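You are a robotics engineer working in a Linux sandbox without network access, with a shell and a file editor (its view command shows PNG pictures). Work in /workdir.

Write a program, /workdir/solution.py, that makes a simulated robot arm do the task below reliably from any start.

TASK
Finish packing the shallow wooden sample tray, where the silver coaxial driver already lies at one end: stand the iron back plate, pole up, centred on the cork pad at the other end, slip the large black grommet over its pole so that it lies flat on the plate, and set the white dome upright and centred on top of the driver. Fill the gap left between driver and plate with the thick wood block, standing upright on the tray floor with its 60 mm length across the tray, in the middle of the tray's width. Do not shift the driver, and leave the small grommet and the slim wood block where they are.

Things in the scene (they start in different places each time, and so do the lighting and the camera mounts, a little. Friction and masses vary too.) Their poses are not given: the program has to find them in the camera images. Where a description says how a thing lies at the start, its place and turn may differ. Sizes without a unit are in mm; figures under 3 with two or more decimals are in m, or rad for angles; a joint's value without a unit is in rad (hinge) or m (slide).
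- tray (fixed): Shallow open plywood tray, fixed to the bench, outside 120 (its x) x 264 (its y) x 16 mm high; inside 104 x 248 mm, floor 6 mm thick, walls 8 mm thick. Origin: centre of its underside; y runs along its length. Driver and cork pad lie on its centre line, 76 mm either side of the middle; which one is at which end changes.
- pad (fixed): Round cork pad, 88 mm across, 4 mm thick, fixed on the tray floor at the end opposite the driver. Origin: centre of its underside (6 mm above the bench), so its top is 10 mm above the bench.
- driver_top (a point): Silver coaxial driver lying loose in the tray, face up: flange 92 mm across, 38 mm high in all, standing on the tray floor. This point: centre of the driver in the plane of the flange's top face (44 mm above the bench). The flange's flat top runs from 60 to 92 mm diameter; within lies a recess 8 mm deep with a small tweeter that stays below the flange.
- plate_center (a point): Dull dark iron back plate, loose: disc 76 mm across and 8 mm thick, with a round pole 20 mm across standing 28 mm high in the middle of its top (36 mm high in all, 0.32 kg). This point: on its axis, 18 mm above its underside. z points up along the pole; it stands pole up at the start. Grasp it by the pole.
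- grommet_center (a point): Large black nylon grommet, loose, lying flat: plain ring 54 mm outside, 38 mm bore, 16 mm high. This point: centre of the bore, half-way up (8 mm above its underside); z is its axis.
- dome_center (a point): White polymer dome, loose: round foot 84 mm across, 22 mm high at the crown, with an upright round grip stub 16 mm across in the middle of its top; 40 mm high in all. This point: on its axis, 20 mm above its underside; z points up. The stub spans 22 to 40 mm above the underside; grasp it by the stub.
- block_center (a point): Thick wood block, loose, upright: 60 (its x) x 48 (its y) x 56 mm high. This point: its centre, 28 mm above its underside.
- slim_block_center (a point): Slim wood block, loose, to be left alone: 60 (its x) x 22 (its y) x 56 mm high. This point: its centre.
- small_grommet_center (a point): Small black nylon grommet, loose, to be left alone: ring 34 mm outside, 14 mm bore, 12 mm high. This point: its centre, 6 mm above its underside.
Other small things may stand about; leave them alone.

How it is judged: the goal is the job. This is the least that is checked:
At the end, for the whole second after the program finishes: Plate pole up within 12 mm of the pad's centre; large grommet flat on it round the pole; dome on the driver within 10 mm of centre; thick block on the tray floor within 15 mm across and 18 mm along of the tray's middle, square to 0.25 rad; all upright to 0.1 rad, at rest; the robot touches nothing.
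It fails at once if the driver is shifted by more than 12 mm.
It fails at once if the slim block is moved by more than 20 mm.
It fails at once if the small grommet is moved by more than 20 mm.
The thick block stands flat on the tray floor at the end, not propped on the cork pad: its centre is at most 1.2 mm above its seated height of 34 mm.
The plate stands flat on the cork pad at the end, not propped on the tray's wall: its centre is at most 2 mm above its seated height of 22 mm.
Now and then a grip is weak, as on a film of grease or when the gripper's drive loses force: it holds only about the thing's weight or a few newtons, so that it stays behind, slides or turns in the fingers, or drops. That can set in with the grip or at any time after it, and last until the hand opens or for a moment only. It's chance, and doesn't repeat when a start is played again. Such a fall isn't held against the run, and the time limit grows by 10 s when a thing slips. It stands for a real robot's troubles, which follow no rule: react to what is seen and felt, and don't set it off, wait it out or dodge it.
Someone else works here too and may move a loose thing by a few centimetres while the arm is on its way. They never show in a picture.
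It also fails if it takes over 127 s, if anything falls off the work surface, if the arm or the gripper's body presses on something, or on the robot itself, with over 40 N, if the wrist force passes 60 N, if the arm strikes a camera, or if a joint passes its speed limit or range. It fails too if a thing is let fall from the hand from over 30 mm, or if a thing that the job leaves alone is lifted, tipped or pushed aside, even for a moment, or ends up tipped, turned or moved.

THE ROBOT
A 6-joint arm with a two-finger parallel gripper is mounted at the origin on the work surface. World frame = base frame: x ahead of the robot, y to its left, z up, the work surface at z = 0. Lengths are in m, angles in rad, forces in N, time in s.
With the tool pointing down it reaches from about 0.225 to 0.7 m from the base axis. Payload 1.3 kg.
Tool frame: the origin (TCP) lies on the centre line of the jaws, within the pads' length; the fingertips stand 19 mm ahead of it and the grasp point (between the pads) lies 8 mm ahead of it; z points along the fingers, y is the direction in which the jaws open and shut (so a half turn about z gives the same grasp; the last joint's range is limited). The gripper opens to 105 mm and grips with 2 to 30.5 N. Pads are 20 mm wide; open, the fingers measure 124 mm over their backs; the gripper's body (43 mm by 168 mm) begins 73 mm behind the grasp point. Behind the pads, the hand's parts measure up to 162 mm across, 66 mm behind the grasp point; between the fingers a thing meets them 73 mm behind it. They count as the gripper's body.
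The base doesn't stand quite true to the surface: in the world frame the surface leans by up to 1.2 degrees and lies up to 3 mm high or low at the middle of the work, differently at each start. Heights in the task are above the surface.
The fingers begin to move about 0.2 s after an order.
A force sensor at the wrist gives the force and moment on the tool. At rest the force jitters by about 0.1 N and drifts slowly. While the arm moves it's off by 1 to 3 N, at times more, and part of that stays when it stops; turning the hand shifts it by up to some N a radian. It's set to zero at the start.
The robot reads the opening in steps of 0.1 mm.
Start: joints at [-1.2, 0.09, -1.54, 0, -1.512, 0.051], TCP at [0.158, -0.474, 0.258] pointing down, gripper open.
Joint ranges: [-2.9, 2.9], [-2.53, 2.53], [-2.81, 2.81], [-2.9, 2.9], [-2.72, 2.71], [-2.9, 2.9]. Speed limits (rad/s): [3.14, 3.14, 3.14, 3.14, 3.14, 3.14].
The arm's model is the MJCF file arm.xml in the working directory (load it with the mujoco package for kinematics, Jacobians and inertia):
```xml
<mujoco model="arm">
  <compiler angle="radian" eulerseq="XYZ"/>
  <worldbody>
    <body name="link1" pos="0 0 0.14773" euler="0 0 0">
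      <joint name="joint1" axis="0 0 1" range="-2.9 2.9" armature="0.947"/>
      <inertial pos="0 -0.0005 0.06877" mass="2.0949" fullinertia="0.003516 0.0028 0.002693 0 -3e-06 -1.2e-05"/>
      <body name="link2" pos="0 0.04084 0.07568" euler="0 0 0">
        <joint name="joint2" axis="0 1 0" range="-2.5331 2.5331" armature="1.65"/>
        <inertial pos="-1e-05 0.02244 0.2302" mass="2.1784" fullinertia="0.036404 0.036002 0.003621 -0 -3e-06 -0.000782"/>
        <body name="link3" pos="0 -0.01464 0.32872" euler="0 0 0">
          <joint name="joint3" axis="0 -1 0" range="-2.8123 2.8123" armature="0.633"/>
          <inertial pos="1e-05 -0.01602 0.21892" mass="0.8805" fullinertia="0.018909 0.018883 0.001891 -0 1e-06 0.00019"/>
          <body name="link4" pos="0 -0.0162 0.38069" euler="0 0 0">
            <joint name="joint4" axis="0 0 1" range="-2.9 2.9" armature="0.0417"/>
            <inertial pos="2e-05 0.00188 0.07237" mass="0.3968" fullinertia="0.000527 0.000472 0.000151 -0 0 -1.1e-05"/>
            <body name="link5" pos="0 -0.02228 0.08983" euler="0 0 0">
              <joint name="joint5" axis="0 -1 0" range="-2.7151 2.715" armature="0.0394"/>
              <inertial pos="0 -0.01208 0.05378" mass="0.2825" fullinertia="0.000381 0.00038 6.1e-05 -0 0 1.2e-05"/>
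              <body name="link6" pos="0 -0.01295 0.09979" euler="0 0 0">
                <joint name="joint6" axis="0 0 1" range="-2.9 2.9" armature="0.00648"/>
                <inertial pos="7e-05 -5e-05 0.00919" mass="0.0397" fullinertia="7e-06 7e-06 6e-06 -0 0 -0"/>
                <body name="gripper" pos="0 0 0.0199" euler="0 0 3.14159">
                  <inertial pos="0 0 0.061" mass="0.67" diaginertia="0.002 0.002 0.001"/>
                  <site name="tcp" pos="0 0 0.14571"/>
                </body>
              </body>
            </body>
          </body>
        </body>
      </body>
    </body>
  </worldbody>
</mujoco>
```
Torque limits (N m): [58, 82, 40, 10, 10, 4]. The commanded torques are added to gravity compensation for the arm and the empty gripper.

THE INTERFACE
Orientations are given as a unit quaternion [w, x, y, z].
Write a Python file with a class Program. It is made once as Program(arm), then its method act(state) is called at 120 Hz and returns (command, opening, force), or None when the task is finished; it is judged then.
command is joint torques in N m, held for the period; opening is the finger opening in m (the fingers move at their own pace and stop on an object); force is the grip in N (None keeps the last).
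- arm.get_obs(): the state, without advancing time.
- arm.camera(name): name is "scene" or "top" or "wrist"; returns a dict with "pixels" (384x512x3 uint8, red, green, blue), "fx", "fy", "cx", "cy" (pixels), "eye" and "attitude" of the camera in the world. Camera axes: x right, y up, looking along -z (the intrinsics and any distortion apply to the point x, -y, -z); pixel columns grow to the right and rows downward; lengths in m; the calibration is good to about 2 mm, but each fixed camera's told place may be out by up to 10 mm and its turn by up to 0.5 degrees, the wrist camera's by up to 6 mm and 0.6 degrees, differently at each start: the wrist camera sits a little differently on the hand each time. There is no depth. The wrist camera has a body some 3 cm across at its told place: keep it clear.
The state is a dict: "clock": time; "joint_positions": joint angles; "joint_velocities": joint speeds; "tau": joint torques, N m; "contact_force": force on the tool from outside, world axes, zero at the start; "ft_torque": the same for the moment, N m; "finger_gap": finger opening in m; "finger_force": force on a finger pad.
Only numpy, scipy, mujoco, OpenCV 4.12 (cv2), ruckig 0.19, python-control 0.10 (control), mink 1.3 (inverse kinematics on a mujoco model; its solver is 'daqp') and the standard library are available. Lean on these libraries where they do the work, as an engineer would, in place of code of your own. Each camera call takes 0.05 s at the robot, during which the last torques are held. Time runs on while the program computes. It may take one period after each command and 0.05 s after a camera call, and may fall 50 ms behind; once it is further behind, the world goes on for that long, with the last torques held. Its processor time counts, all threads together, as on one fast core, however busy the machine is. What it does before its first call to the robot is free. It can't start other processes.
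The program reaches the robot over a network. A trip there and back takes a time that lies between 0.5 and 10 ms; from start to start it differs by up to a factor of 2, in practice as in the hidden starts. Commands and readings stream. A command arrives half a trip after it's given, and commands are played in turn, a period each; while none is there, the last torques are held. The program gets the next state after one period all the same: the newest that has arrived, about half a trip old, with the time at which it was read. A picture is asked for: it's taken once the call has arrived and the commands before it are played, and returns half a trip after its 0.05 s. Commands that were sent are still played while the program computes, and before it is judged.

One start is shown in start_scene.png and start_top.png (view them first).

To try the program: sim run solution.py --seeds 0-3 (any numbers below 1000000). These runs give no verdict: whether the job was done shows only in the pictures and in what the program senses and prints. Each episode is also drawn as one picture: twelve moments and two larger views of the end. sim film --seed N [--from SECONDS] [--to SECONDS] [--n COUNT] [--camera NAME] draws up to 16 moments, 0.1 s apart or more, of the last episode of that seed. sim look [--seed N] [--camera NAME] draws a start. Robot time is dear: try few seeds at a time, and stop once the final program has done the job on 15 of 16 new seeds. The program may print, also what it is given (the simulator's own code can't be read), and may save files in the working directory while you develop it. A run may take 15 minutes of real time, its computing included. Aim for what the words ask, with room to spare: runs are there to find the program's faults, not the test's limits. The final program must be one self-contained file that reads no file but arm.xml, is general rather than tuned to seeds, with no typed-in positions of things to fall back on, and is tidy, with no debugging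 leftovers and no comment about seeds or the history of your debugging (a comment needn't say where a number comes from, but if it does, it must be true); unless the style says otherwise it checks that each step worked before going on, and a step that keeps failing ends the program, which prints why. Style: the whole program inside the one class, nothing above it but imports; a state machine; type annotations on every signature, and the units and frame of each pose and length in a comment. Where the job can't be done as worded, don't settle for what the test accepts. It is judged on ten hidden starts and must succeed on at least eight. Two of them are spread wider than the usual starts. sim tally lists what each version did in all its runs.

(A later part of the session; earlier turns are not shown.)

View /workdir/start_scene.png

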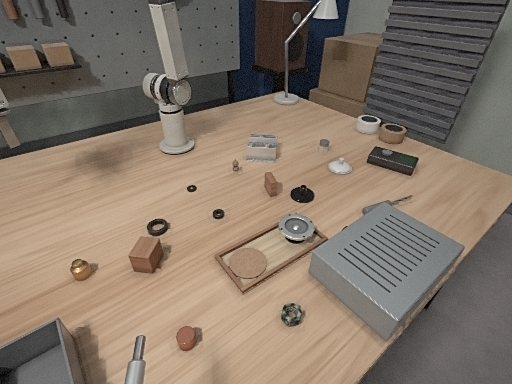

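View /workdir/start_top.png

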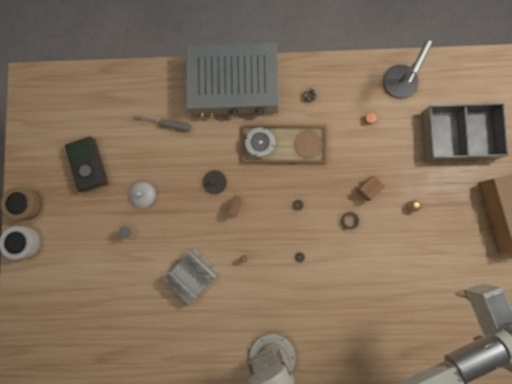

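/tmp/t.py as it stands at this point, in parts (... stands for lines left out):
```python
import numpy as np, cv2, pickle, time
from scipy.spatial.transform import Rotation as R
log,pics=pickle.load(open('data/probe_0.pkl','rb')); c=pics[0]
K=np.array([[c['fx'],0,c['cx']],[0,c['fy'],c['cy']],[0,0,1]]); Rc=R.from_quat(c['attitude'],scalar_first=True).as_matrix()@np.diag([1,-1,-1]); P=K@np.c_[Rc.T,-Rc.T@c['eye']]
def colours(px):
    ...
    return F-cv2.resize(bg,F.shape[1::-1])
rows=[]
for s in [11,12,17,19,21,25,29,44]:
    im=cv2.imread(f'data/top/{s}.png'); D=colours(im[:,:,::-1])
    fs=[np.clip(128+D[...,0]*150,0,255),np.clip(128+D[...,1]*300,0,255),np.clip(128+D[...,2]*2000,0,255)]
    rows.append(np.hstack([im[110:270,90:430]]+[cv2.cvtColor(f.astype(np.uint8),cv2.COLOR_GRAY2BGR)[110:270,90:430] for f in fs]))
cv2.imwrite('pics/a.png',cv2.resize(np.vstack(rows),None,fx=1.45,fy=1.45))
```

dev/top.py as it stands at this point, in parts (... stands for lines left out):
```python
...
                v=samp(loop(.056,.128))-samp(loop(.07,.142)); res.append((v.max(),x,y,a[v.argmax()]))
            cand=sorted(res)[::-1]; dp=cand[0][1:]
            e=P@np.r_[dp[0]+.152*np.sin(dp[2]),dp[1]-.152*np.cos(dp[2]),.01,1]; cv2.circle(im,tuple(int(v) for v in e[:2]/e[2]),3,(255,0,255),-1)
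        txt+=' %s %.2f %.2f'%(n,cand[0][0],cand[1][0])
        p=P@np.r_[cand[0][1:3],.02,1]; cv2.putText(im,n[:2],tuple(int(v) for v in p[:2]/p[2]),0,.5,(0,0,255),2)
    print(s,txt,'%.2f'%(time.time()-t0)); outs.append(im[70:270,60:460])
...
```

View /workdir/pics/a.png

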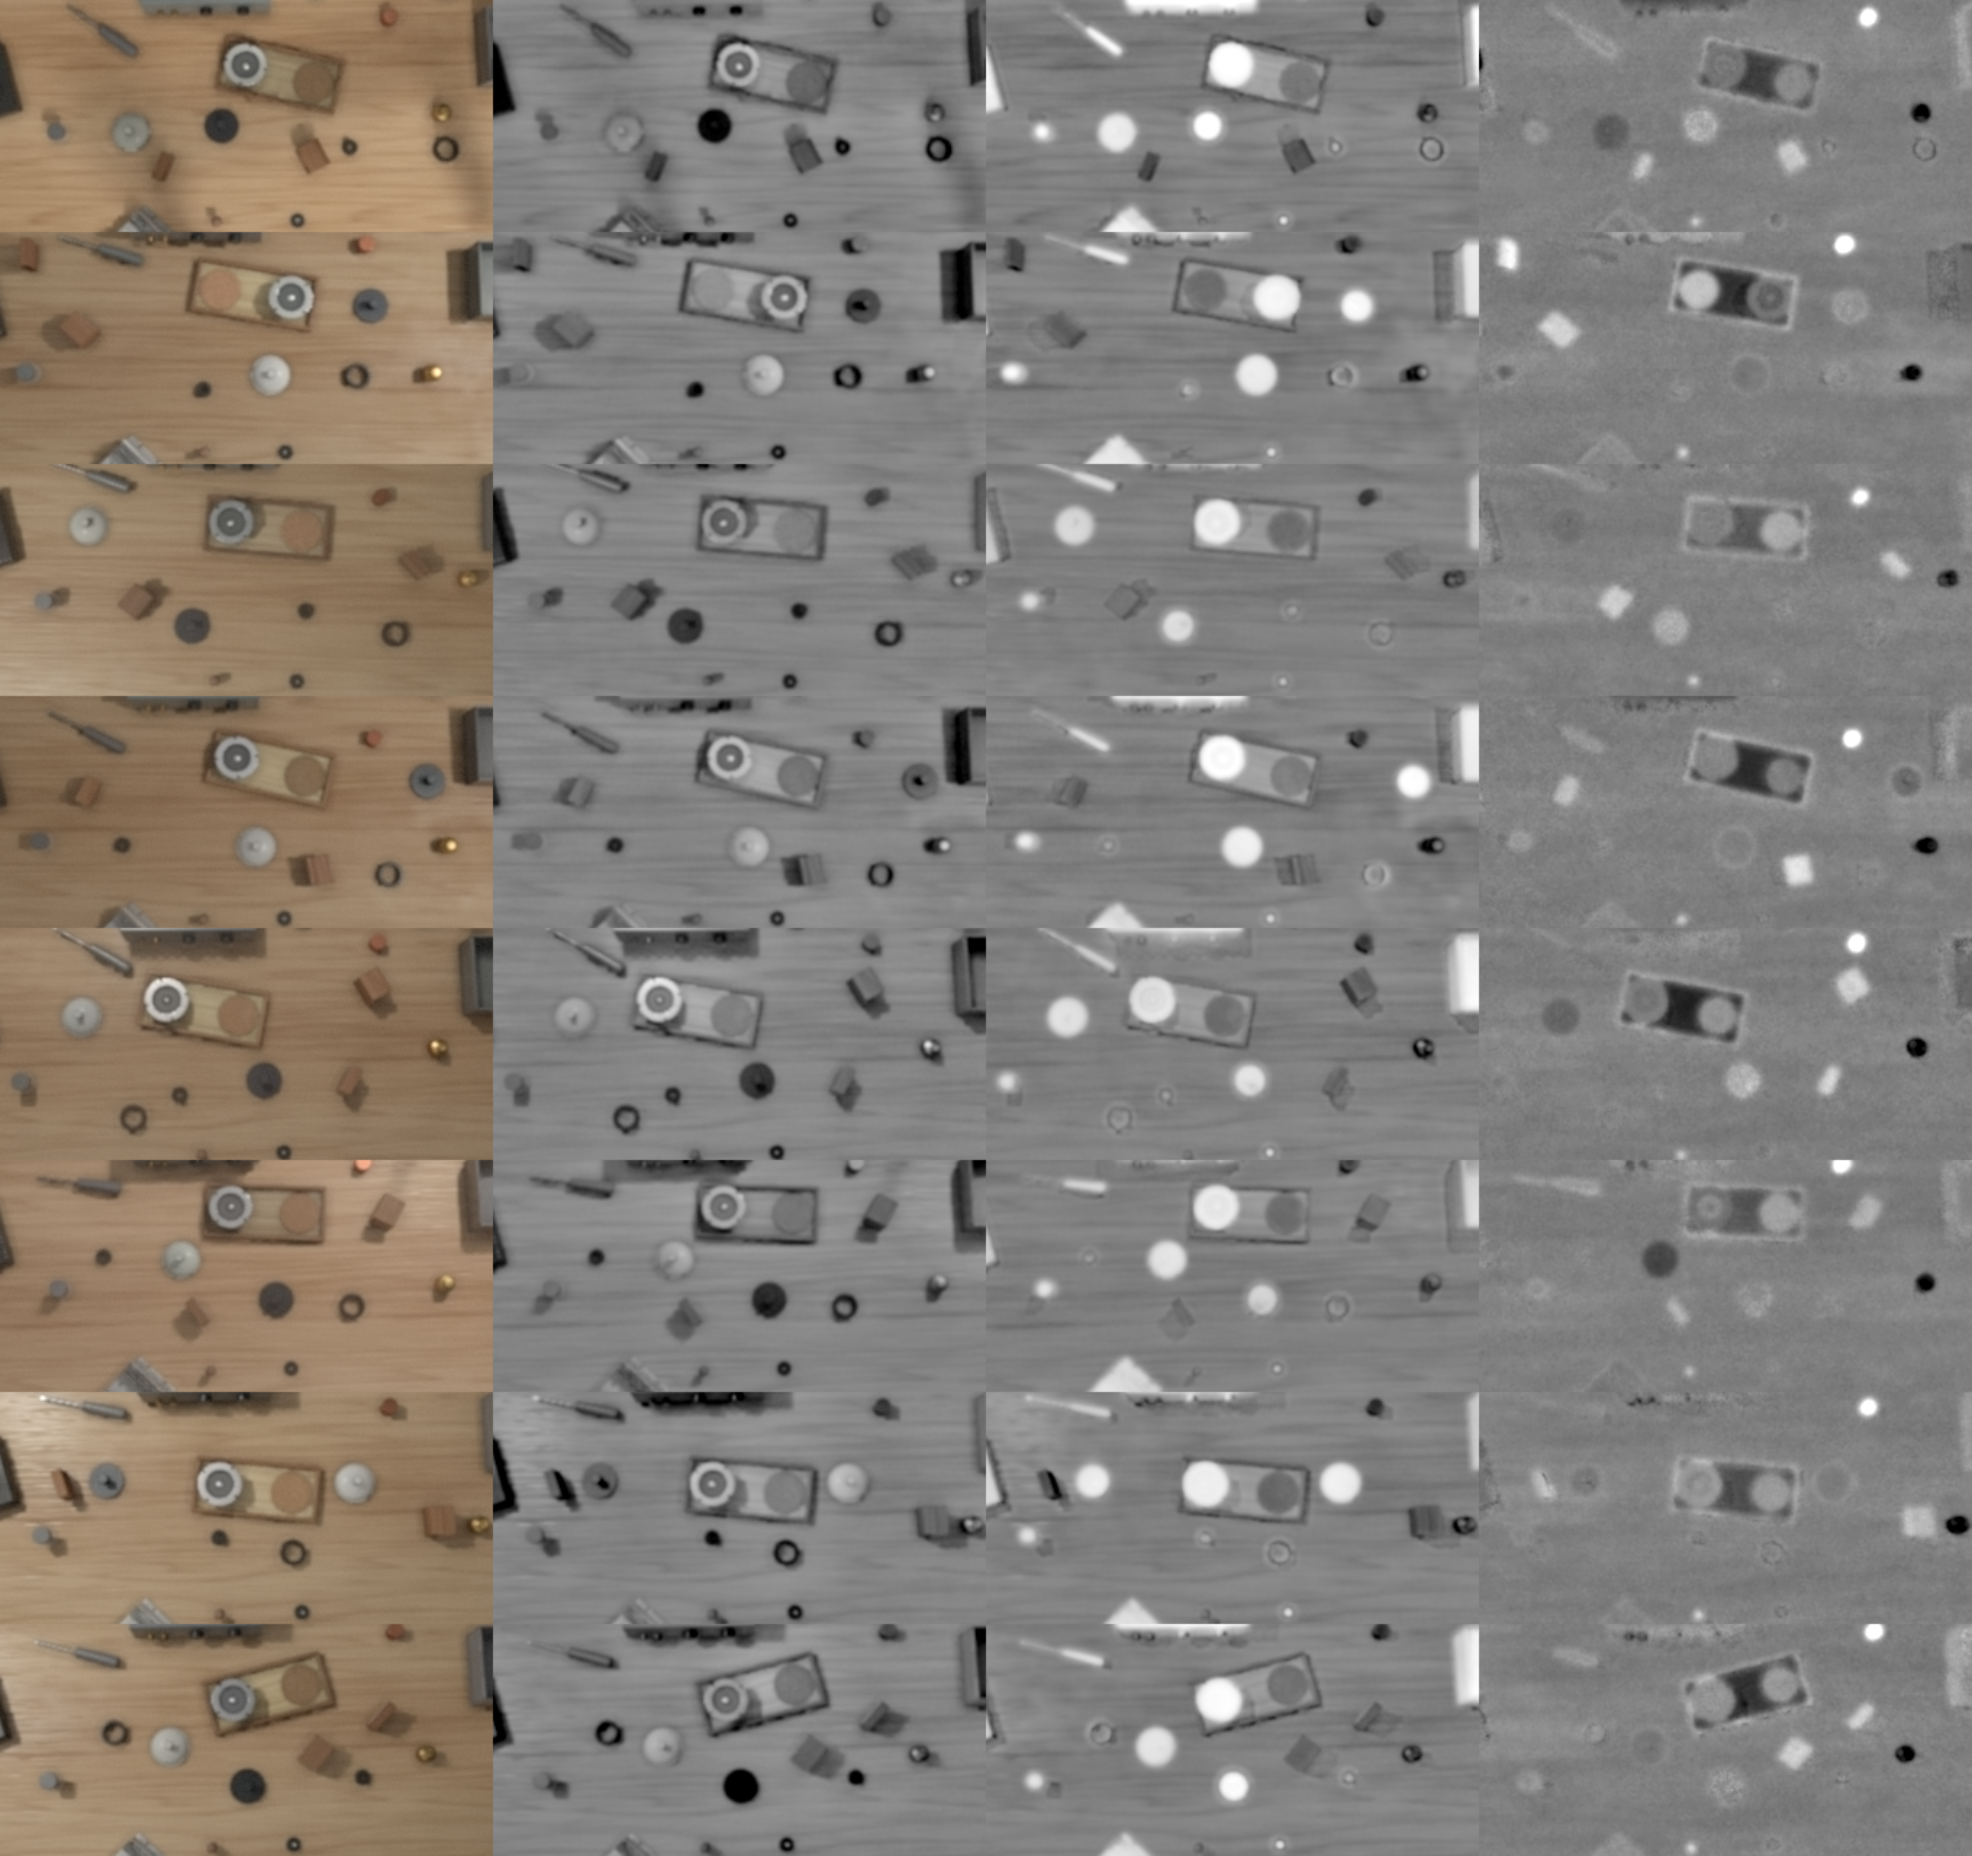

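```bash
cd /workdir; cat > dev/head.py <<'E'
from __future__ import annotations

from collections import deque
from collections.abc import Callable, Generator
from enum import Enum, auto
from typing import Any, NamedTuple

import cv2
import mink
import mujoco
import numpy as np
import ruckig
from numpy import ndarray
from scipy.optimize import least_squares
from scipy.spatial.transform import Rotation


class Program:
    """Packs the sample tray: plate on the pad, grommet on the plate, dome on the driver, block between.

    Units are m, rad, N and s, and px in pictures. The frames:
      world   the robot's base frame.
      bench   the world frame, leaned and raised so that the work surface is z = 0.
      hand    origin midway between the fingertips, z up along the fingers, y along the jaws' travel,
              x towards the wrist camera.
      part    origin at the centre of the part's underside, z up.
      tray    origin at the centre of its underside, +y towards the driver.
      camera  x right, y down, z ahead.
    A pose is [x, y, z, roll, pitch, yaw] (m, rad), in the bench frame unless a comment says otherwise.
    A frame is the same thing as a 4x4 matrix.

    Each state of the machine is a generator: it yields once per control period and returns the next
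    state. Long computations yield too, so that the servo keeps running.
    """

    class State(Enum):
        SURVEY = auto()
        CALIBRATE = auto()
        CHOOSE = auto()
        FIND = auto()
        APPROACH = auto()
        GRIP = auto()
        CARRY = auto()
        SET_DOWN = auto()
        CHECK = auto()
        DONE = auto()
        FAILED = auto()

    class Prism(NamedTuple):
        """An upright outline that shows as an edge in pictures; m, part frame."""
        half: tuple[float, ...]  # a radius, or half the length and half the width
        low: float
        high: float
        hollow: bool = False
        y: float = 0.0

    class View(NamedTuple):
        """A picture and where it was taken from."""
        colours: ndarray  # per pixel: log brightness, greyness, redness
        relief: ndarray  # the same, less the colour of the bench around
        lens: ndarray  # 3x3 camera matrix, px
        told: ndarray  # camera frame in the world, as told
        on_wrist: bool
        hand: ndarray  # hand frame in the world
        gap: float  # finger opening, m

    class Fit(NamedTuple):
        """A shape matched to the edges in one picture."""
        pose: ndarray
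        support: float  # share of the visible outline that lies on an edge
        points: ndarray  # outline points that do; m, part frame
        pixels: ndarray  # where their edges were found, px
        normals: ndarray  # unit normals of those edges in the picture

    # Shapes.
    TRAY = (Prism((0.060, 0.132), 0.0, 0.016), Prism((0.052, 0.124), 0.006, 0.016, hollow=True),
            Prism((0.044,), 0.006, 0.010, y=-0.076))
    DRIVER = (Prism((0.046,), 0.034, 0.038), Prism((0.030,), 0.038, 0.038, hollow=True))
    DRIVER_BULK = Prism((0.047,), 0.0, 0.038)
    SHAPES = dict(plate=(Prism((0.038,), 0.0, 0.008),),
                  grommet=(Prism((0.027,), 0.0, 0.016), Prism((0.019,), 0.0, 0.016, hollow=True)),
                  dome=(Prism((0.042,), 0.0, 0.003),),
                  block=(Prism((0.030, 0.024), 0.0, 0.056),))
    END = 0.076  # driver and pad from the tray's middle, m
    FLOOR = 0.006  # the tray's floor above the bench, m

    # Robot.
    PERIOD = 1 / 120  # s
    FINGERTIPS = np.array([[1, 0, 0, 0], [0, -1, 0, 0], [0, 0, -1, 0.019], [0, 0, 0, 1.0]])  # hand in tool
    OPEN = 0.105  # m
    REACH = (0.21, 0.74)  # from the base axis, m
    TURN = 2.6  # the hand's largest yaw from the arm's direction, rad
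    SPEED = np.array([1.1, 0.40, 0.35, 1.0, 1.0, 2.0])  # path coordinates, m/s and rad/s
    DRY_FRICTION = np.array([1.7, 4.7, 1.95, 0.45, 0.45, 0.15])  # first guess, N m
    VISCOUS_FRICTION = np.array([1.4, 4.0, 0.8, 0.4, 0.4, 0.17])  # N m s/rad
    STICKING = np.array([0.5, 0.5, 0.5, 2.0, 2.0, 4.0]) * 1e-3  # error at which a stuck joint is pushed on, rad
    TORQUE = np.array([30.0, 40.0, 20.0, 5.0, 5.0, 2.0])  # largest command, N m

    # Vision.
    CELL = 0.003  # side of a cell in maps of the bench, m
    LYING = np.array([1.0, 1.0, 0.002, 0.005, 0.005, 10.0])  # spread of a pose that rests flat; m, rad

    def __init__(self, arm: Any) -> None:
        cv2.setNumThreads(1)
        self.arm = arm
        self.model = mujoco.MjModel.from_xml_path("arm.xml")
        self.model.opt.gravity[:] = 0  # the robot compensates gravity itself
        self.data = mujoco.MjData(self.model)
        self.reference = mink.Configuration(self.model)
        self.tool_task = mink.FrameTask("tcp", "site", position_cost=1.0, orientation_cost=0.3)
        self.joint_limits = [mink.ConfigurationLimit(self.model, min_distance_from_limits=0.05)]
        self.planner = ruckig.Ruckig(6, self.PERIOD)
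        self.path = ruckig.InputParameter(6)
        self.path.synchronization = ruckig.Synchronization.Phase
        self.path_step = ruckig.OutputParameter(6)
        self.moving = False
        self.wanted: deque[ndarray] = deque(maxlen=4)  # the latest joint references, rad
        self.friction = self.DRY_FRICTION.copy()  # N m
        self.integral = np.zeros(6)  # N m
        self.forces: deque[ndarray] = deque(maxlen=4)  # the latest wrist forces; N, world axes
        self.opening = self.OPEN  # m
        self.squeeze = 20.0  # N
        self.sensed: dict[str, Any] = {}

        self.bench = np.eye(4)  # bench frame in the world
        self.mount = np.eye(4)  # the wrist camera's true frame in its told frame
        self.tray = np.zeros(6)  # pose
        self.driver = np.zeros(6)  # pose
        self.machine = self.run()

    def act(self, state: dict[str, Any]) -> tuple[ndarray, float, float] | None:
        self.sensed = state
        self.forces.append(np.asarray(state["contact_force"]))
        if not self.wanted:
            self.halt()
        if next(self.machine, "finished") == "finished":
            return None
        self.advance()
        return self.servo(), self.opening, self.squeeze

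#STATES
    # ---------------------------------------------------------------- motion

    def halt(self) -> None:
        """Make the place where the arm is now its reference, at rest."""
        joints = np.array(self.sensed["joint_positions"])
        self.reference.update(joints)
        self.wanted.extend([joints] * 4)
        self.path.current_position = self.coordinates(self.hand_in_world())
        self.path.current_velocity = self.path.current_acceleration = np.zeros(6)
        self.moving = False

    def head_for(self, pose: ndarray, pace: float = 1.0, sink: float = np.inf) -> None:
        """Start towards a hand pose, at a share of full speed and at most `sink` m/s vertically."""
        speed = self.SPEED * pace
        self.path.max_acceleration = 3 * speed
        self.path.max_jerk = 25 * speed
        speed[2] = min(speed[2], sink)
        self.path.max_velocity = speed
        self.path.target_position = self.coordinates(self.bench @ self.frame(pose))
        self.moving = True

    def move(self, pose: ndarray, pace: float = 1.0, sink: float = np.inf,
             stop: Callable[[], bool] = bool) -> Generator[None, None, bool]:
        """Move the hand to a pose; False if `stop` ended the move early."""
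        self.head_for(pose, pace, sink)
        while self.moving:
            if stop():
                return False
            yield
        return True

    def wait(self, seconds: float, until: Callable[[], bool] = bool) -> Generator[None, None, None]:
        end = self.sensed["clock"] + seconds
        while self.sensed["clock"] < end and not until():
            yield

    def settle(self) -> Generator[None, None, None]:
        """Wait for the arm to come to rest."""
        yield from self.wait(0.1)
        yield from self.wait(0.5, lambda: np.abs(self.sensed["joint_velocities"]).max() < 0.006)

    def advance(self) -> None:
        """Take one step along the path and turn it into a joint reference."""
        if self.moving:
            self.moving = self.planner.update(self.path, self.path_step) == ruckig.Result.Working
            self.path_step.pass_to_input(self.path)
            tool = self.frame_at(self.path.current_position) @ np.linalg.inv(self.FINGERTIPS)
            self.tool_task.set_target(mink.SE3.from_matrix(tool))
            for _ in range(2):
                velocity = mink.solve_ik(self.reference, [self.tool_task], self.PERIOD, "daqp",
                                         damping=1e-6, limits=self.joint_limits)
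                self.reference.integrate_inplace(velocity, self.PERIOD)
        self.wanted.append(self.reference.q.copy())

    def servo(self) -> ndarray:
        """Computed-torque control with learnt dry friction. The feedforward leads by the network's delay."""
        self.data.qpos[:] = self.sensed["joint_positions"]
        self.data.qvel[:] = self.sensed["joint_velocities"]
        mujoco.mj_forward(self.model, self.data)
        inertia = np.zeros((6, 6))
        mujoco.mj_fullM(self.model, self.data, inertia)
        speeds = np.diff(self.wanted, axis=0) / self.PERIOD
        acceleration = (speeds[2] - speeds[1]) / self.PERIOD
        error = self.wanted[1] - self.data.qpos
        feedback = inertia @ (420 * error + 29 * ((speeds[0] + speeds[1]) / 2 - self.data.qvel))
        sliding = np.tanh(speeds[2] / 0.005)
        self.integral = np.clip(self.integral + 1200 * np.diag(inertia) * error * self.PERIOD,
                                -0.2 * self.TORQUE, 0.2 * self.TORQUE)
        self.friction = np.clip(self.friction + 3 * feedback * sliding * self.PERIOD,
                                0.4 * self.DRY_FRICTION, 2 * self.DRY_FRICTION)
        push = sliding + 0.7 * (1 - np.abs(sliding)) * np.tanh(error / self.STICKING)
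        torque = (inertia @ acceleration + self.data.qfrc_bias + self.VISCOUS_FRICTION * speeds[2]
                  + self.friction * push + feedback + self.integral)
        return np.clip(torque, -self.TORQUE, self.TORQUE)

    # ---------------------------------------------------------------- frames

    @staticmethod
    def frame(pose: ndarray) -> ndarray:
        frame = np.eye(4)
        frame[:3, :3] = Rotation.from_euler("xyz", pose[3:]).as_matrix()
        frame[:3, 3] = pose[:3]
        return frame

    @staticmethod
    def pose(frame: ndarray) -> ndarray:
        return np.r_[frame[:3, 3], Rotation.from_matrix(frame[:3, :3]).as_euler("xyz")]

    @staticmethod
    def wrap(angle: Any, period: float = 2 * np.pi) -> Any:
        return (angle + period / 2) % period - period / 2

    def coordinates(self, hand: ndarray) -> ndarray:
        """Path coordinates of a hand frame in the world: azimuth, radius, z, roll, pitch, yaw less azimuth."""
        x, y, z, roll, pitch, yaw = self.pose(hand)
        azimuth = np.arctan2(y, x)
        return np.array([azimuth, np.hypot(x, y), z, roll, pitch, self.wrap(yaw - azimuth)])

    def frame_at(self, coordinates: list[float]) -> ndarray:
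        """The hand frame in the world at these path coordinates."""
        azimuth, radius, z, roll, pitch, turn = coordinates
        return self.frame(np.array([radius * np.cos(azimuth), radius * np.sin(azimuth), z,
                                    roll, pitch, azimuth + turn]))

    def hand_in_world(self) -> ndarray:
        self.data.qpos[:] = self.sensed["joint_positions"]
        mujoco.mj_kinematics(self.model, self.data)
        tool = np.eye(4)
        tool[:3, :3] = self.data.site("tcp").xmat.reshape(3, 3)
        tool[:3, 3] = self.data.site("tcp").xpos
        return tool @ self.FINGERTIPS

    def hand(self) -> ndarray:
        """The hand's measured pose."""
        return self.pose(np.linalg.inv(self.bench) @ self.hand_in_world())

    def in_tray(self, y: float, z: float) -> ndarray:
        """The pose of a place on the tray's centre line; y and z in m, tray frame."""
        return self.pose(self.frame(self.tray) @ self.frame(np.array([0, y, z, 0, 0, 0])))

    # ---------------------------------------------------------------- pictures

    def look(self, camera: str = "wrist") -> Generator[None, None, View]:
        yield from self.settle()
        view = self.develop(self.arm.camera(camera), camera == "wrist")
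        yield
        return view

    def develop(self, shot: dict[str, Any], on_wrist: bool) -> View:
        """Turn a picture into colour channels in which the wood's grain and shadows hardly show."""
        logs = cv2.log(cv2.GaussianBlur(shot["pixels"].astype(np.float32), (0, 0), 0.7) + 4)
        colours = cv2.transform(logs, np.array([[1 / 3, 1 / 3, 1 / 3], [-1, 0, 1], [0.55, -1, 0.45]]))
        small = cv2.resize(colours, None, fx=1 / 8, fy=1 / 8, interpolation=cv2.INTER_AREA)
        warm = small[small[..., 1] <= np.median(small[..., 1])]
        wood = np.median(warm, axis=0)
        is_wood = (np.abs(small - wood) < (0.6, 0.18, 0.02)).all(axis=2, keepdims=True).astype(np.float32)
        around = ((cv2.GaussianBlur(small * is_wood, (0, 0), 5) + 0.01 * wood)
                  / (cv2.GaussianBlur(is_wood, (0, 0), 5)[..., None] + 0.01))
        told = np.eye(4)
        told[:3, :3] = Rotation.from_quat(shot["attitude"], scalar_first=True).as_matrix() * (1, -1, -1)
        told[:3, 3] = shot["eye"]
        lens = np.array([[shot["fx"], 0, shot["cx"]], [0, shot["fy"], shot["cy"]], [0, 0, 1]])
        return self.View(colours, colours - cv2.resize(around, colours.shape[1::-1]), lens, told, on_wrist,
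                         self.hand_in_world(), self.sensed["finger_gap"])

    def camera(self, view: View) -> ndarray:
        """The camera's frame in the bench frame."""
        return np.linalg.inv(self.bench) @ (view.told @ self.mount if view.on_wrist else view.told)

    @staticmethod
    def project(view: View, to_camera: ndarray, points: ndarray) -> ndarray:
        """Pixels of points (m) whose frame is `to_camera` in the camera frame."""
        rays = (points @ to_camera[:3, :3].T + to_camera[:3, 3]) @ view.lens.T
        return rays[..., :2] / np.maximum(rays[..., 2:], 1e-3)

    @staticmethod
    def sample(image: ndarray, pixels: ndarray, outside: float = 0.0) -> ndarray:
        """The image's values at a two-dimensional array of pixels."""
        return cv2.remap(image, pixels.astype(np.float32), None, cv2.INTER_LINEAR, borderValue=outside)

    @staticmethod
    def rim(prism: Prism, count: int = 72) -> tuple[ndarray, ndarray]:
        """Points round a prism (m, part frame, in plan) and the unit normals that lead out of its material."""
        if len(prism.half) == 1:
            angles = np.linspace(0, 2 * np.pi, count, endpoint=False)
            normals = np.c_[np.cos(angles), np.sin(angles)]
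            points = normals * prism.half[0]
        else:
            along = np.tile(np.linspace(-0.9, 0.9, count // 4), 4)[:, None]
            normals = np.repeat([[1.0, 0], [0, 1], [-1, 0], [0, -1]], count // 4, axis=0)
            points = (normals + along * normals[:, ::-1]) * prism.half
        return points + (0, prism.y), -normals if prism.hollow else normals

    def solid(self, prism: Prism, pose: ndarray) -> ndarray:
        """Points (m, bench frame) whose convex hull is the prism at this pose."""
        plan = self.rim(prism, 24)[0]
        points = np.vstack([np.c_[plan, np.full(len(plan), z)] for z in (prism.low, prism.high)])
        frame = self.frame(pose)
        return points @ frame[:3, :3].T + frame[:3, 3]

    def clear_sight(self, view: View, solids: tuple[ndarray, ...] = ()) -> ndarray:
        """A mask of the pixels that neither the hand nor these solids (m, bench frame) cover."""
        to_camera = np.linalg.inv(self.camera(view))
        hulls = [self.project(view, to_camera, solid) for solid in solids]
        if view.on_wrist:
            from_hand = to_camera @ np.linalg.inv(self.bench) @ view.hand
            # Half width, thickness and height of a finger's tip and root, and of its carriage; m, hand frame.
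            for levels in (((0.011, 0.010, 0.0), (0.013, 0.020, 0.08)), ((0.024, 0.05, 0.074), (0.024, 0.05, 0.1))):
                for side in (-1, 1):
                    corners = np.array([(x, side * (view.gap / 2 + y), z) for half, thick, z in levels
                                        for x in (-half, half) for y in (-0.001, thick)])
                    hulls.append(self.project(view, from_hand, corners))
        mask = np.ones(view.colours.shape[:2], np.uint8)
        for hull in hulls:
            cv2.fillConvexPoly(mask, cv2.convexHull(hull.round().astype(np.int32)), 0)
        return cv2.erode(mask, np.ones((5, 5), np.uint8)).astype(np.float32)

    # ---------------------------------------------------------------- coarse search

    @staticmethod
    def likeness(view: View, name: str) -> ndarray:
        """How much each pixel looks like the named thing, from 0 to 1."""
        light, grey, red = cv2.split(view.relief)
        match name:
            case "driver":
                cues = [grey / 0.35]
            case "dome":
                cues = [grey / 0.35, (light + 0.4) / 0.3]
            case "plate":
                cues = [grey / 0.25, -light / 0.25]
            case "grommet":
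                cues = [(-light - 0.1) / 0.7]
            case _:
                cues = [(red - 0.06 * grey - 0.25 * np.maximum(grey - 0.1, 0) - 0.005) / 0.06]
        return np.prod(np.clip(cues, 0, 1), axis=0)

    def cells(self, centre: ndarray, span: float) -> ndarray:
        """A square map's cell centres (m, bench frame), reaching `span` m each way from `centre`."""
        steps = np.arange(-round(span / self.CELL), round(span / self.CELL) + 1) * self.CELL
        return np.dstack(np.meshgrid(centre[0] + steps, centre[1] + steps))

    def flatten(self, view: View, image: ndarray, cells: ndarray, z: float) -> ndarray:
        """The image, mapped onto the cells as if it showed the plane z m above the bench."""
        x, y = cells[0, 0]
        plane = np.array([[self.CELL, 0, x], [0, self.CELL, y], [0, 0, z], [0, 0, 1]])
        homography = view.lens @ np.linalg.inv(self.camera(view))[:3] @ plane
        return cv2.warpPerspective(image, homography, cells.shape[1::-1],
                                   flags=cv2.WARP_INVERSE_MAP | cv2.INTER_LINEAR)

    def search(self, view: View, name: str, shape: tuple[Prism, ...], near: ndarray,
               span: float) -> Generator[None, None, list[tuple[float, ndarray]]]:
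        """The best matches (correlation, pose) of a shape's footprint within `span` m of a pose, at its height."""
        body = shape[0]
        margin = np.linalg.norm(body.half) + 0.015
        cells = self.cells(near, span + margin)
        likeness = self.likeness(view, name) * self.clear_sight(view)
        yield
        heights = (body.low, body.high) if name != "grommet" else (body.high / 2,)
        plan = np.min([self.flatten(view, likeness, cells, near[2] + z) for z in heights], axis=0)
        offsets = self.cells(np.zeros(2), margin)
        yaws = np.arange(0, np.pi, np.pi / 15) if len(body.half) == 2 else np.zeros(1)
        scores = []
        for yaw in yaws:
            yield
            if len(body.half) == 2:
                turned = offsets @ Rotation.from_euler("z", yaw).as_matrix()[:2, :2]
                distance = (np.abs(turned) - body.half).max(axis=2)
            else:
                distance = np.linalg.norm(offsets, axis=2) - body.half[0]
            weight = (distance < 0.012) / np.sum(distance < 0.012)
            if name == "grommet":
                distance = np.maximum(distance, shape[1].half[0] - body.half[0] - distance)
            template = np.clip(0.5 - distance / (1.5 * self.CELL), 0, 1)
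            template -= np.sum(template * weight)
            template /= np.sqrt(np.sum(template ** 2 * weight))
            variance = cv2.filter2D(plan ** 2, -1, weight) - cv2.filter2D(plan, -1, weight) ** 2
            scores.append(cv2.filter2D(plan, -1, template * weight) / np.sqrt(np.maximum(variance, 0) + 0.005))
        radius = np.linalg.norm(cells, axis=2)
        score = np.max(scores, axis=0) * (radius > self.REACH[0]) * (radius < self.REACH[1] + 0.02)
        score *= np.linalg.norm(cells - near[:2], axis=2) < span
        matches = []
        for _ in range(4):
            row, column = np.unravel_index(score.argmax(), score.shape)
            yaw = yaws[np.argmax([layer[row, column] for layer in scores])]
            matches.append((float(score[row, column]), np.r_[cells[row, column], near[2], 0, 0, yaw]))
            cv2.circle(score, (int(column), int(row)), round(0.05 / self.CELL), 0, -1)
        return matches

    def search_tray(self, view: View, near: ndarray, span: float) -> Generator[None, None, tuple[float, ndarray]]:
        """The tray (contrast, pose): the grey disc within `span` m of a pose that has the tray's walls round it."""
        discs = yield from self.search(view, "driver", self.DRIVER, np.r_[near[:2], self.FLOOR, 0, 0, 0], span)
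        brown = view.relief @ np.array([-0.06, -0.06, 1], np.float32)
        brown = np.clip(brown, -0.06, 0.06)
        to_camera = np.linalg.inv(self.camera(view))
        yaws = np.radians(np.arange(0, 360, 1.5))
        turns = Rotation.from_euler("z", yaws[:, None]).as_matrix()
        # Rings (m, tray frame) on the walls, the bench outside, the floor inside and the pad, and their weights.
        rings = ((self.Prism((0.056, 0.128), 0, 0.014), 2), (self.Prism((0.068, 0.140), 0, 0.004), -1),
                 (self.Prism((0.035, 0.012), 0, 0.006), -1.5), (self.Prism((0.035,), 0, 0.01, y=-self.END), 0.5))
        trays = []
        for _, disc in discs:
            yield
            contrast = np.zeros(len(yaws))
            for prism, weight in rings:
                plan = self.rim(prism, 48)[0] - (0, self.END)
                points = np.c_[plan, np.full(len(plan), prism.high)] @ turns.mT + np.r_[disc[:2], 0]
                contrast += weight * self.sample(brown, self.project(view, to_camera, points)).mean(axis=1)
            best = contrast.argmax()
            middle = disc[:2] - self.END * turns[best, :2, 1]
            trays.append((float(contrast[best]), np.r_[middle, 0, 0, 0, yaws[best]]))
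        return max(trays, key=lambda tray: tray[0])

    # ---------------------------------------------------------------- fine fit

    def find_edges(self, view: View, sight: ndarray, prism: Prism, to_camera: ndarray,
                   window: int) -> tuple[ndarray, ndarray, ndarray, ndarray]:
        """Seek a prism's outline within `window` px of where it should be.

        Returns the visible outline points (m, part frame), the edge found for each (px), its normal,
        and whether it is distinct. The colour contrast across the outline is learnt from the picture.
        """
        plan, outward = self.rim(prism)
        eye = np.linalg.inv(to_camera)[:2, 3]
        side_shows = np.sum((eye - plan) * outward, axis=1) > 0
        points = np.c_[plan, np.where(side_shows, prism.low, prism.high)]
        pixels = self.project(view, to_camera, points)
        tangents = self.project(view, to_camera, points + 1e-4 * np.c_[-outward[:, 1], outward[:, 0], 0 * plan[:, 0]]) - pixels
        normals = tangents[:, ::-1] * (-1, 1) / (np.linalg.norm(tangents, axis=1, keepdims=True) + 1e-9)
        steps = np.arange(-window - 4, window + 5)
        lines = pixels[:, None] + steps[:, None] * normals[:, None]
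        visible = self.sample(sight, lines)[:, np.abs(steps) <= 4].min(axis=1) > 0.9
        if visible.sum() < 8:
            return np.empty((0, 3)), np.empty((0, 2)), np.empty((0, 2)), np.empty(0, bool)
        points, pixels, normals, lines = points[visible], pixels[visible], normals[visible], lines[visible]
        profiles = self.sample(view.colours, lines)
        inner, outer = (profiles[:, (sign * steps >= 2) & (sign * steps <= 5)].mean(axis=1) for sign in (-1, 1))
        change = np.median(inner - outer, axis=0)
        scatter = np.cov((inner - outer).T) + np.diag([0.04, 0.02, 0.005]) ** 2
        contrast = np.linalg.solve(scatter, change)
        signal = profiles @ contrast / (change @ contrast + 1e-9)
        kernel = np.array([[0.2, 0.4, 0.4, 0, -0.4, -0.4, -0.2]])
        response = cv2.filter2D(signal, -1, kernel)[:, 3:-3]
        steps = steps[3:-3]
        peak = 1 + np.argmax((response * (1 - 0.3 * (steps / window) ** 2))[:, 1:-1], axis=1)
        before, at, after = (response[np.arange(len(peak)), peak + shift] for shift in (-1, 0, 1))
        offset = steps[peak] + np.clip((after - before) / np.maximum(2 * (2 * at - before - after), 1e-6), -1, 1)
        distinct = (at > 0.35) & (at * np.sqrt(change @ contrast) > 1.0)
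        return points, pixels + offset[:, None] * normals, normals, distinct

    def misses(self, view: View, to_camera: ndarray, points: ndarray, pixels: ndarray, normals: ndarray) -> ndarray:
        """How far each outline point lies off its edge, px."""
        return np.sum((self.project(view, to_camera, points) - pixels) * normals, axis=1)

    def fit(self, view: View, shape: tuple[Prism, ...], guess: ndarray, spread: ndarray,
            solids: tuple[ndarray, ...] = ()) -> Generator[None, None, Fit]:
        """Match a shape to the picture's edges. `spread` (m, rad; part frame) says how far `guess` may be out."""
        sight = self.clear_sight(view, solids)
        start = np.linalg.inv(self.camera(view)) @ self.frame(guess)
        shift = np.zeros(6)
        for window in (9, 5, 3):
            yield
            found = [self.find_edges(view, sight, prism, start @ self.frame(shift), window) for prism in shape]
            *edges, distinct = (np.concatenate(column) for column in zip(*found))
            edges = [column[distinct] for column in edges]
            if distinct.sum() < 15:
                return self.Fit(guess, 0.0, *edges)

            def residuals(trial: ndarray) -> ndarray:
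                misses = self.misses(view, start @ self.frame(trial), *edges)
                return np.r_[0.3 * misses / (1 + (4 * misses / window) ** 2) ** 0.25, trial / spread]

            shift = least_squares(residuals, shift, x_scale=[1, 1, 1, 20, 20, 20], method="lm", max_nfev=40,
                                  xtol=1e-3, ftol=1e-3).x
        close = np.abs(self.misses(view, start @ self.frame(shift), *edges)) < 1.5
        return self.Fit(self.pose(self.frame(guess) @ self.frame(shift)), close.sum() / max(len(distinct), 40),
                        *(column[close] for column in edges))
E
cat > dev/rec_states.py <<'E'
    def viewpoint(self, target, yaw, distance, roll=0.0, pitch=0.0):
        # target: bench point; camera looks at it from `distance`, a little above the picture's centre
        f=self.frame(np.r_[0,0,0,roll,pitch,yaw])
        spot=self.eye_in_hand@np.array([0,-0.13*distance,distance,1])
        return np.r_[target[:3]-f[:3,:3]@spot[:3],roll,pitch,yaw]
    def run(self):
        v=yield from self.look('wrist'); self.eye_in_hand=np.linalg.inv(v.hand)@v.told
        top=yield from self.look('top')
        c=np.array([0.4,0,0,0,0,0.])
        sc,self.tray=yield from self.search_tray(top,c,0.62); print('tray',sc,self.tray)
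        g={}
        for n,s in self.SHAPES.items():
            m=yield from self.search(top,n,s,c,0.62)
            m=[x for x in m if np.linalg.norm(x[1][:2]-self.in_tray(.076,0)[:2])>.06]
            g[n]=m[0][1]; print(n,[round(x[0],2) for x in m],g[n], self.sensed['clock'])
        az=np.arctan2(self.tray[1],self.tray[0]); y0=az+self.wrap(self.tray[5]-az,np.pi)
        for dy,d,r,p in [(1.57,.36,0,0.28),(0,.27,0,0.28),(0,.28,0.35,0.1),(0,.28,-0.35,0.1),(-1.57,.36,0,0.0),(0,.27,0,-0.2)]:
            h=self.viewpoint(self.tray,y0+dy,d,r,p); print(h.round(3))
            yield from self.move(h); self.tag='tray'; yield from self.look()
        for n in sorted(g,key=lambda n:g[n][1]):
            az=np.arctan2(g[n][1],g[n][0])
            for z in (.14,.09):
                yield from self.move(np.r_[g[n][:2],z,0,0,az]); self.tag=n; yield from self.look()
            yield from self.move(np.r_[g[n][:2],.14,0,0,az])
        self.extra=dict(tray=self.tray,g=g)
E
cat > dev/wrap.py <<'E'


import pickle as _p, os as _o
class _Arm:
    def __init__(s,arm,prog): s.arm=arm; s.prog=prog
    def camera(s,n):
        c=s.arm.camera(n); d=dict(c); P=s.prog
        d.update(name=n,q=np.array(P.sensed['joint_positions']),gap=P.sensed['finger_gap'],t=P.sensed['clock'],tag=getattr(P,'tag',''),bench=P.bench.copy(),mount=P.mount.copy(),tray=P.tray.copy(),driver=P.driver.copy())
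        P.pics.append(d); return c
_Base=Program
class Program(_Base):
    def __init__(s,arm):
        np.set_printoptions(precision=4,suppress=True,linewidth=200)
        s.pics=[]; s.log=[]; s.extra=None; s.fits=[]; super().__init__(_Arm(arm,s))
    def fit(s,view,shape,guess,spread,*a,**k):
        f=yield from super().fit(view,shape,guess,spread,*a,**k)
        s.fits.append((len(s.pics)-1,[tuple(p) for p in shape],guess,spread,f.pose,f.support,f.pixels,a)); return f
    def dump(s):
        n='data/run_%d.pkl'%int(abs(s.pics[0]['eye'][0])*1e6); _p.dump((s.log,s.pics,s.extra,s.fits),open(n,'wb')); print('saved',n,'friction',s.friction)
    def act(s,st):
        try: r=super().act(st)
        except BaseException: s.dump(); raise
        if r is None: s.dump()
        else: s.log.append((dict(st),s.wanted[1],r[0],getattr(s,'tag',''),r[1]))
        return r
E
python - <<'E'
h=open('dev/head.py').read()
open('dev/rec.py','w').write(h.replace('#STATES\n',open('dev/rec_states.py').read())+open('dev/wrap.py').read())
E
cat > dev/toptest.py <<'E'
import sys,pickle,numpy as np,cv2,time,importlib
sys.path[:0]=['dev','.']
mod=importlib.import_module(sys.argv[1]); B=getattr(mod,'_Base',mod.Program)
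def go(g):
    try:
        while 1: next(g)
    except StopIteration as e: return e.value
log,pics=pickle.load(open('data/probe_0.pkl','rb'))
P=B(None); P.sensed=log[0][0]; outs=[]; c=np.array([.4,0,0,0,0,0.])
for s in range(10,50):
    im=cv2.imread(f'data/top/{s}.png'); t=time.time(); v=P.develop(dict(pics[0],pixels=im[:,:,::-1]),False)
    sc,P.tray=go(P.search_tray(v,c,.62)); txt='%d tray %.3f'%(s,sc); tc=np.linalg.inv(P.camera(v))
    px=lambda p:tuple(int(x) for x in P.project(v,tc,p[:3]))
    cv2.line(im,px(P.in_tray(.076,.044)),px(P.in_tray(-.076,.01)),(255,0,0),2)
    for n,sh in P.SHAPES.items():
        m=[x for x in go(P.search(v,n,sh,c,.62)) if np.linalg.norm(x[1][:2]-P.in_tray(0,0)[:2])>.06 and np.linalg.norm(x[1][:2]-P.in_tray(.076,0)[:2])>.06 and np.linalg.norm(x[1][:2]-P.in_tray(-.076,0)[:2])>.06]
        txt+=' %s %.2f %.2f'%(n,m[0][0],m[1][0] if len(m)>1 else 0); cv2.putText(im,n[:2],px(m[0][1]),0,.5,(0,0,255),2)
    print(txt,'%.2f'%(time.time()-t)); outs.append(im[70:270,60:460])
cv2.imwrite('pics/a.png',np.vstack([np.hstack(outs[i*5:i*5+5]) for i in range(8)]))
E
python dev/toptest.py rec
```

View /workdir/pics/a.png

```text
10 tray 0.110 plate 0.88 0.61 grommet 0.82 0.36 dome 0.95 0.56 block 0.89 0.62 0.76
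11 tray 0.129 plate 0.92 0.56 grommet 0.80 0.42 dome 0.90 0.66 block 0.88 0.61 0.83
12 tray 0.124 plate 0.94 0.44 grommet 0.74 0.00 dome 0.94 0.60 block 0.90 0.51 0.82
13 tray 0.071 plate 0.90 0.36 grommet 0.74 0.37 dome 0.94 0.42 block 0.84 0.54 0.76
14 tray 0.118 plate 0.93 0.43 grommet 0.77 0.32 dome 0.93 0.66 block 0.91 0.58 0.76
15 tray 0.105 plate 0.93 0.39 grommet 0.78 0.38 dome 0.93 0.63 block 0.89 0.60 0.69
16 tray 0.138 plate 0.89 0.48 grommet 0.74 0.35 dome 0.95 0.60 block 0.92 0.66 0.67
17 tray 0.093 plate 0.91 0.42 grommet 0.80 0.38 dome 0.92 0.36 block 0.87 0.62 0.70
18 tray 0.101 plate 0.91 0.54 grommet 0.73 0.37 dome 0.94 0.59 block 0.91 0.61 0.68
19 tray 0.121 plate 0.92 0.49 grommet 0.76 0.32 dome 0.94 0.66 block 0.91 0.70 0.70
20 tray 0.134 plate 0.90 0.50 grommet 0.78 0.28 dome 0.95 0.50 block 0.92 0.63 0.70
21 tray 0.097 plate 0.94 0.42 grommet 0.83 0.39 dome 0.93 0.40 block 0.90 0.66 0.68
22 tray 0.116 plate 0.96 0.41 grommet 0.78 0.36 dome 0.93 0.62 block 0.92 0.67 0.71
23 tray 0.125 plate 0.95 0.39 grommet 0.83 0.34 dome 0.94 0.67 block 0.90 0.58 0.69
24 tray 0.099 plate 0.88 0.49 grommet 0.77 0.36 dome 0.93 0.64 block 0.91 0.70 0.99
25 tray 0.100 plate 0.83 0.49 grommet 0.76 0.34 dome 0.92 0.67 block 0.79 0.61 0.78
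26 tray 0.078 plate 0.90 0.51 grommet 0.80 0.43 dome 0.94 0.61 block 0.85 0.51 0.75
27 tray 0.114 plate 0.95 0.38 grommet 0.71 0.32 dome 0.91 0.44 block 0.93 0.66 0.69
28 tray 0.121 plate 0.91 0.50 grommet 0.78 0.36 dome 0.92 0.38 block 0.92 0.70 0.86
29 tray 0.100 plate 0.93 0.39 grommet 0.85 0.38 dome 0.94 0.64 block 0.88 0.65 1.01
30 tray 0.125 plate 0.88 0.41 grommet 0.78 0.37 dome 0.94 0.43 block 0.91 0.72 0.95
31 tray 0.100 plate 0.91 0.55 grommet 0.80 0.39 dome 0.95 0.64 block 0.91 0.67 0.91
32 tray 0.104 plate 0.95 0.52 grommet 0.82 0.43 dome 0.93 0.62 block 0.90 0.68 0.92
33 tray 0.128 plate 0.96 0.45 grommet 0.82 0.42 dome 0.94 0.51 block 0.90 0.72 0.77
34 tray 0.096 plate 0.89 0.40 grommet 0.73 0.00 dome 0.94 0.50 block 0.89 0.66 1.01
35 tray 0.101 plate 0.87 0.41 grommet 0.81 0.31 dome 0.93 0.39 block 0.89 0.59 0.95
36 tray 0.109 plate 0.94 0.46 grommet 0.77 0.37 dome 0.93 0.43 block 0.90 0.68 0.68
37 tray 0.101 plate 0.86 0.55 grommet 0.78 0.46 dome 0.93 0.53 block 0.92 0.63 0.65
38 tray 0.133 plate 0.89 0.45 grommet 0.78 0.33 dome 0.92 0.43 block 0.91 0.70 0.67
39 tray 0.127 plate 0.90 0.46 grommet 0.79 0.41 dome 0.94 0.67 block 0.89 0.71 0.68
40 tray 0.129 plate 0.89 0.60 grommet 0.79 0.42 dome 0.93 0.55 block 0.92 0.69 0.65
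41 tray 0.115 plate 0.92 0.45 grommet 0.83 0.00 dome 0.94 0.43 block 0.90 0.66 0.65
42 tray 0.123 plate 0.90 0.46 grommet 0.74 0.30 dome 0.94 0.60 block 0.90 0.61 0.68
43 tray 0.104 plate 0.95 0.56 grommet 0.89 0.36 dome 0.93 0.57 block 0.91 0.63 0.68
44 tray 0.129 plate 0.89 0.50 grommet 0.71 0.00 dome 0.93 0.62 block 0.88 0.71 0.67
45 tray 0.121 plate 0.96 0.42 grommet 0.79 0.40 dome 0.92 0.44 block 0.92 0.66 0.66
46 tray 0.106 plate 0.93 0.41 grommet 0.78 0.36 dome 0.92 0.43 block 0.88 0.63 0.68
47 tray 0.112 plate 0.95 0.43 grommet 0.80 0.33 dome 0.94 0.62 block 0.91 0.68 0.66
48 tray 0.106 plate 0.94 0.50 grommet 0.75 0.41 dome 0.93 0.60 block 0.92 0.71 0.69
49 tray 0.077 plate 0.83 0.38 grommet 0.80 0.35 dome 0.92 0.39 block 0.88 0.58 0.68
```

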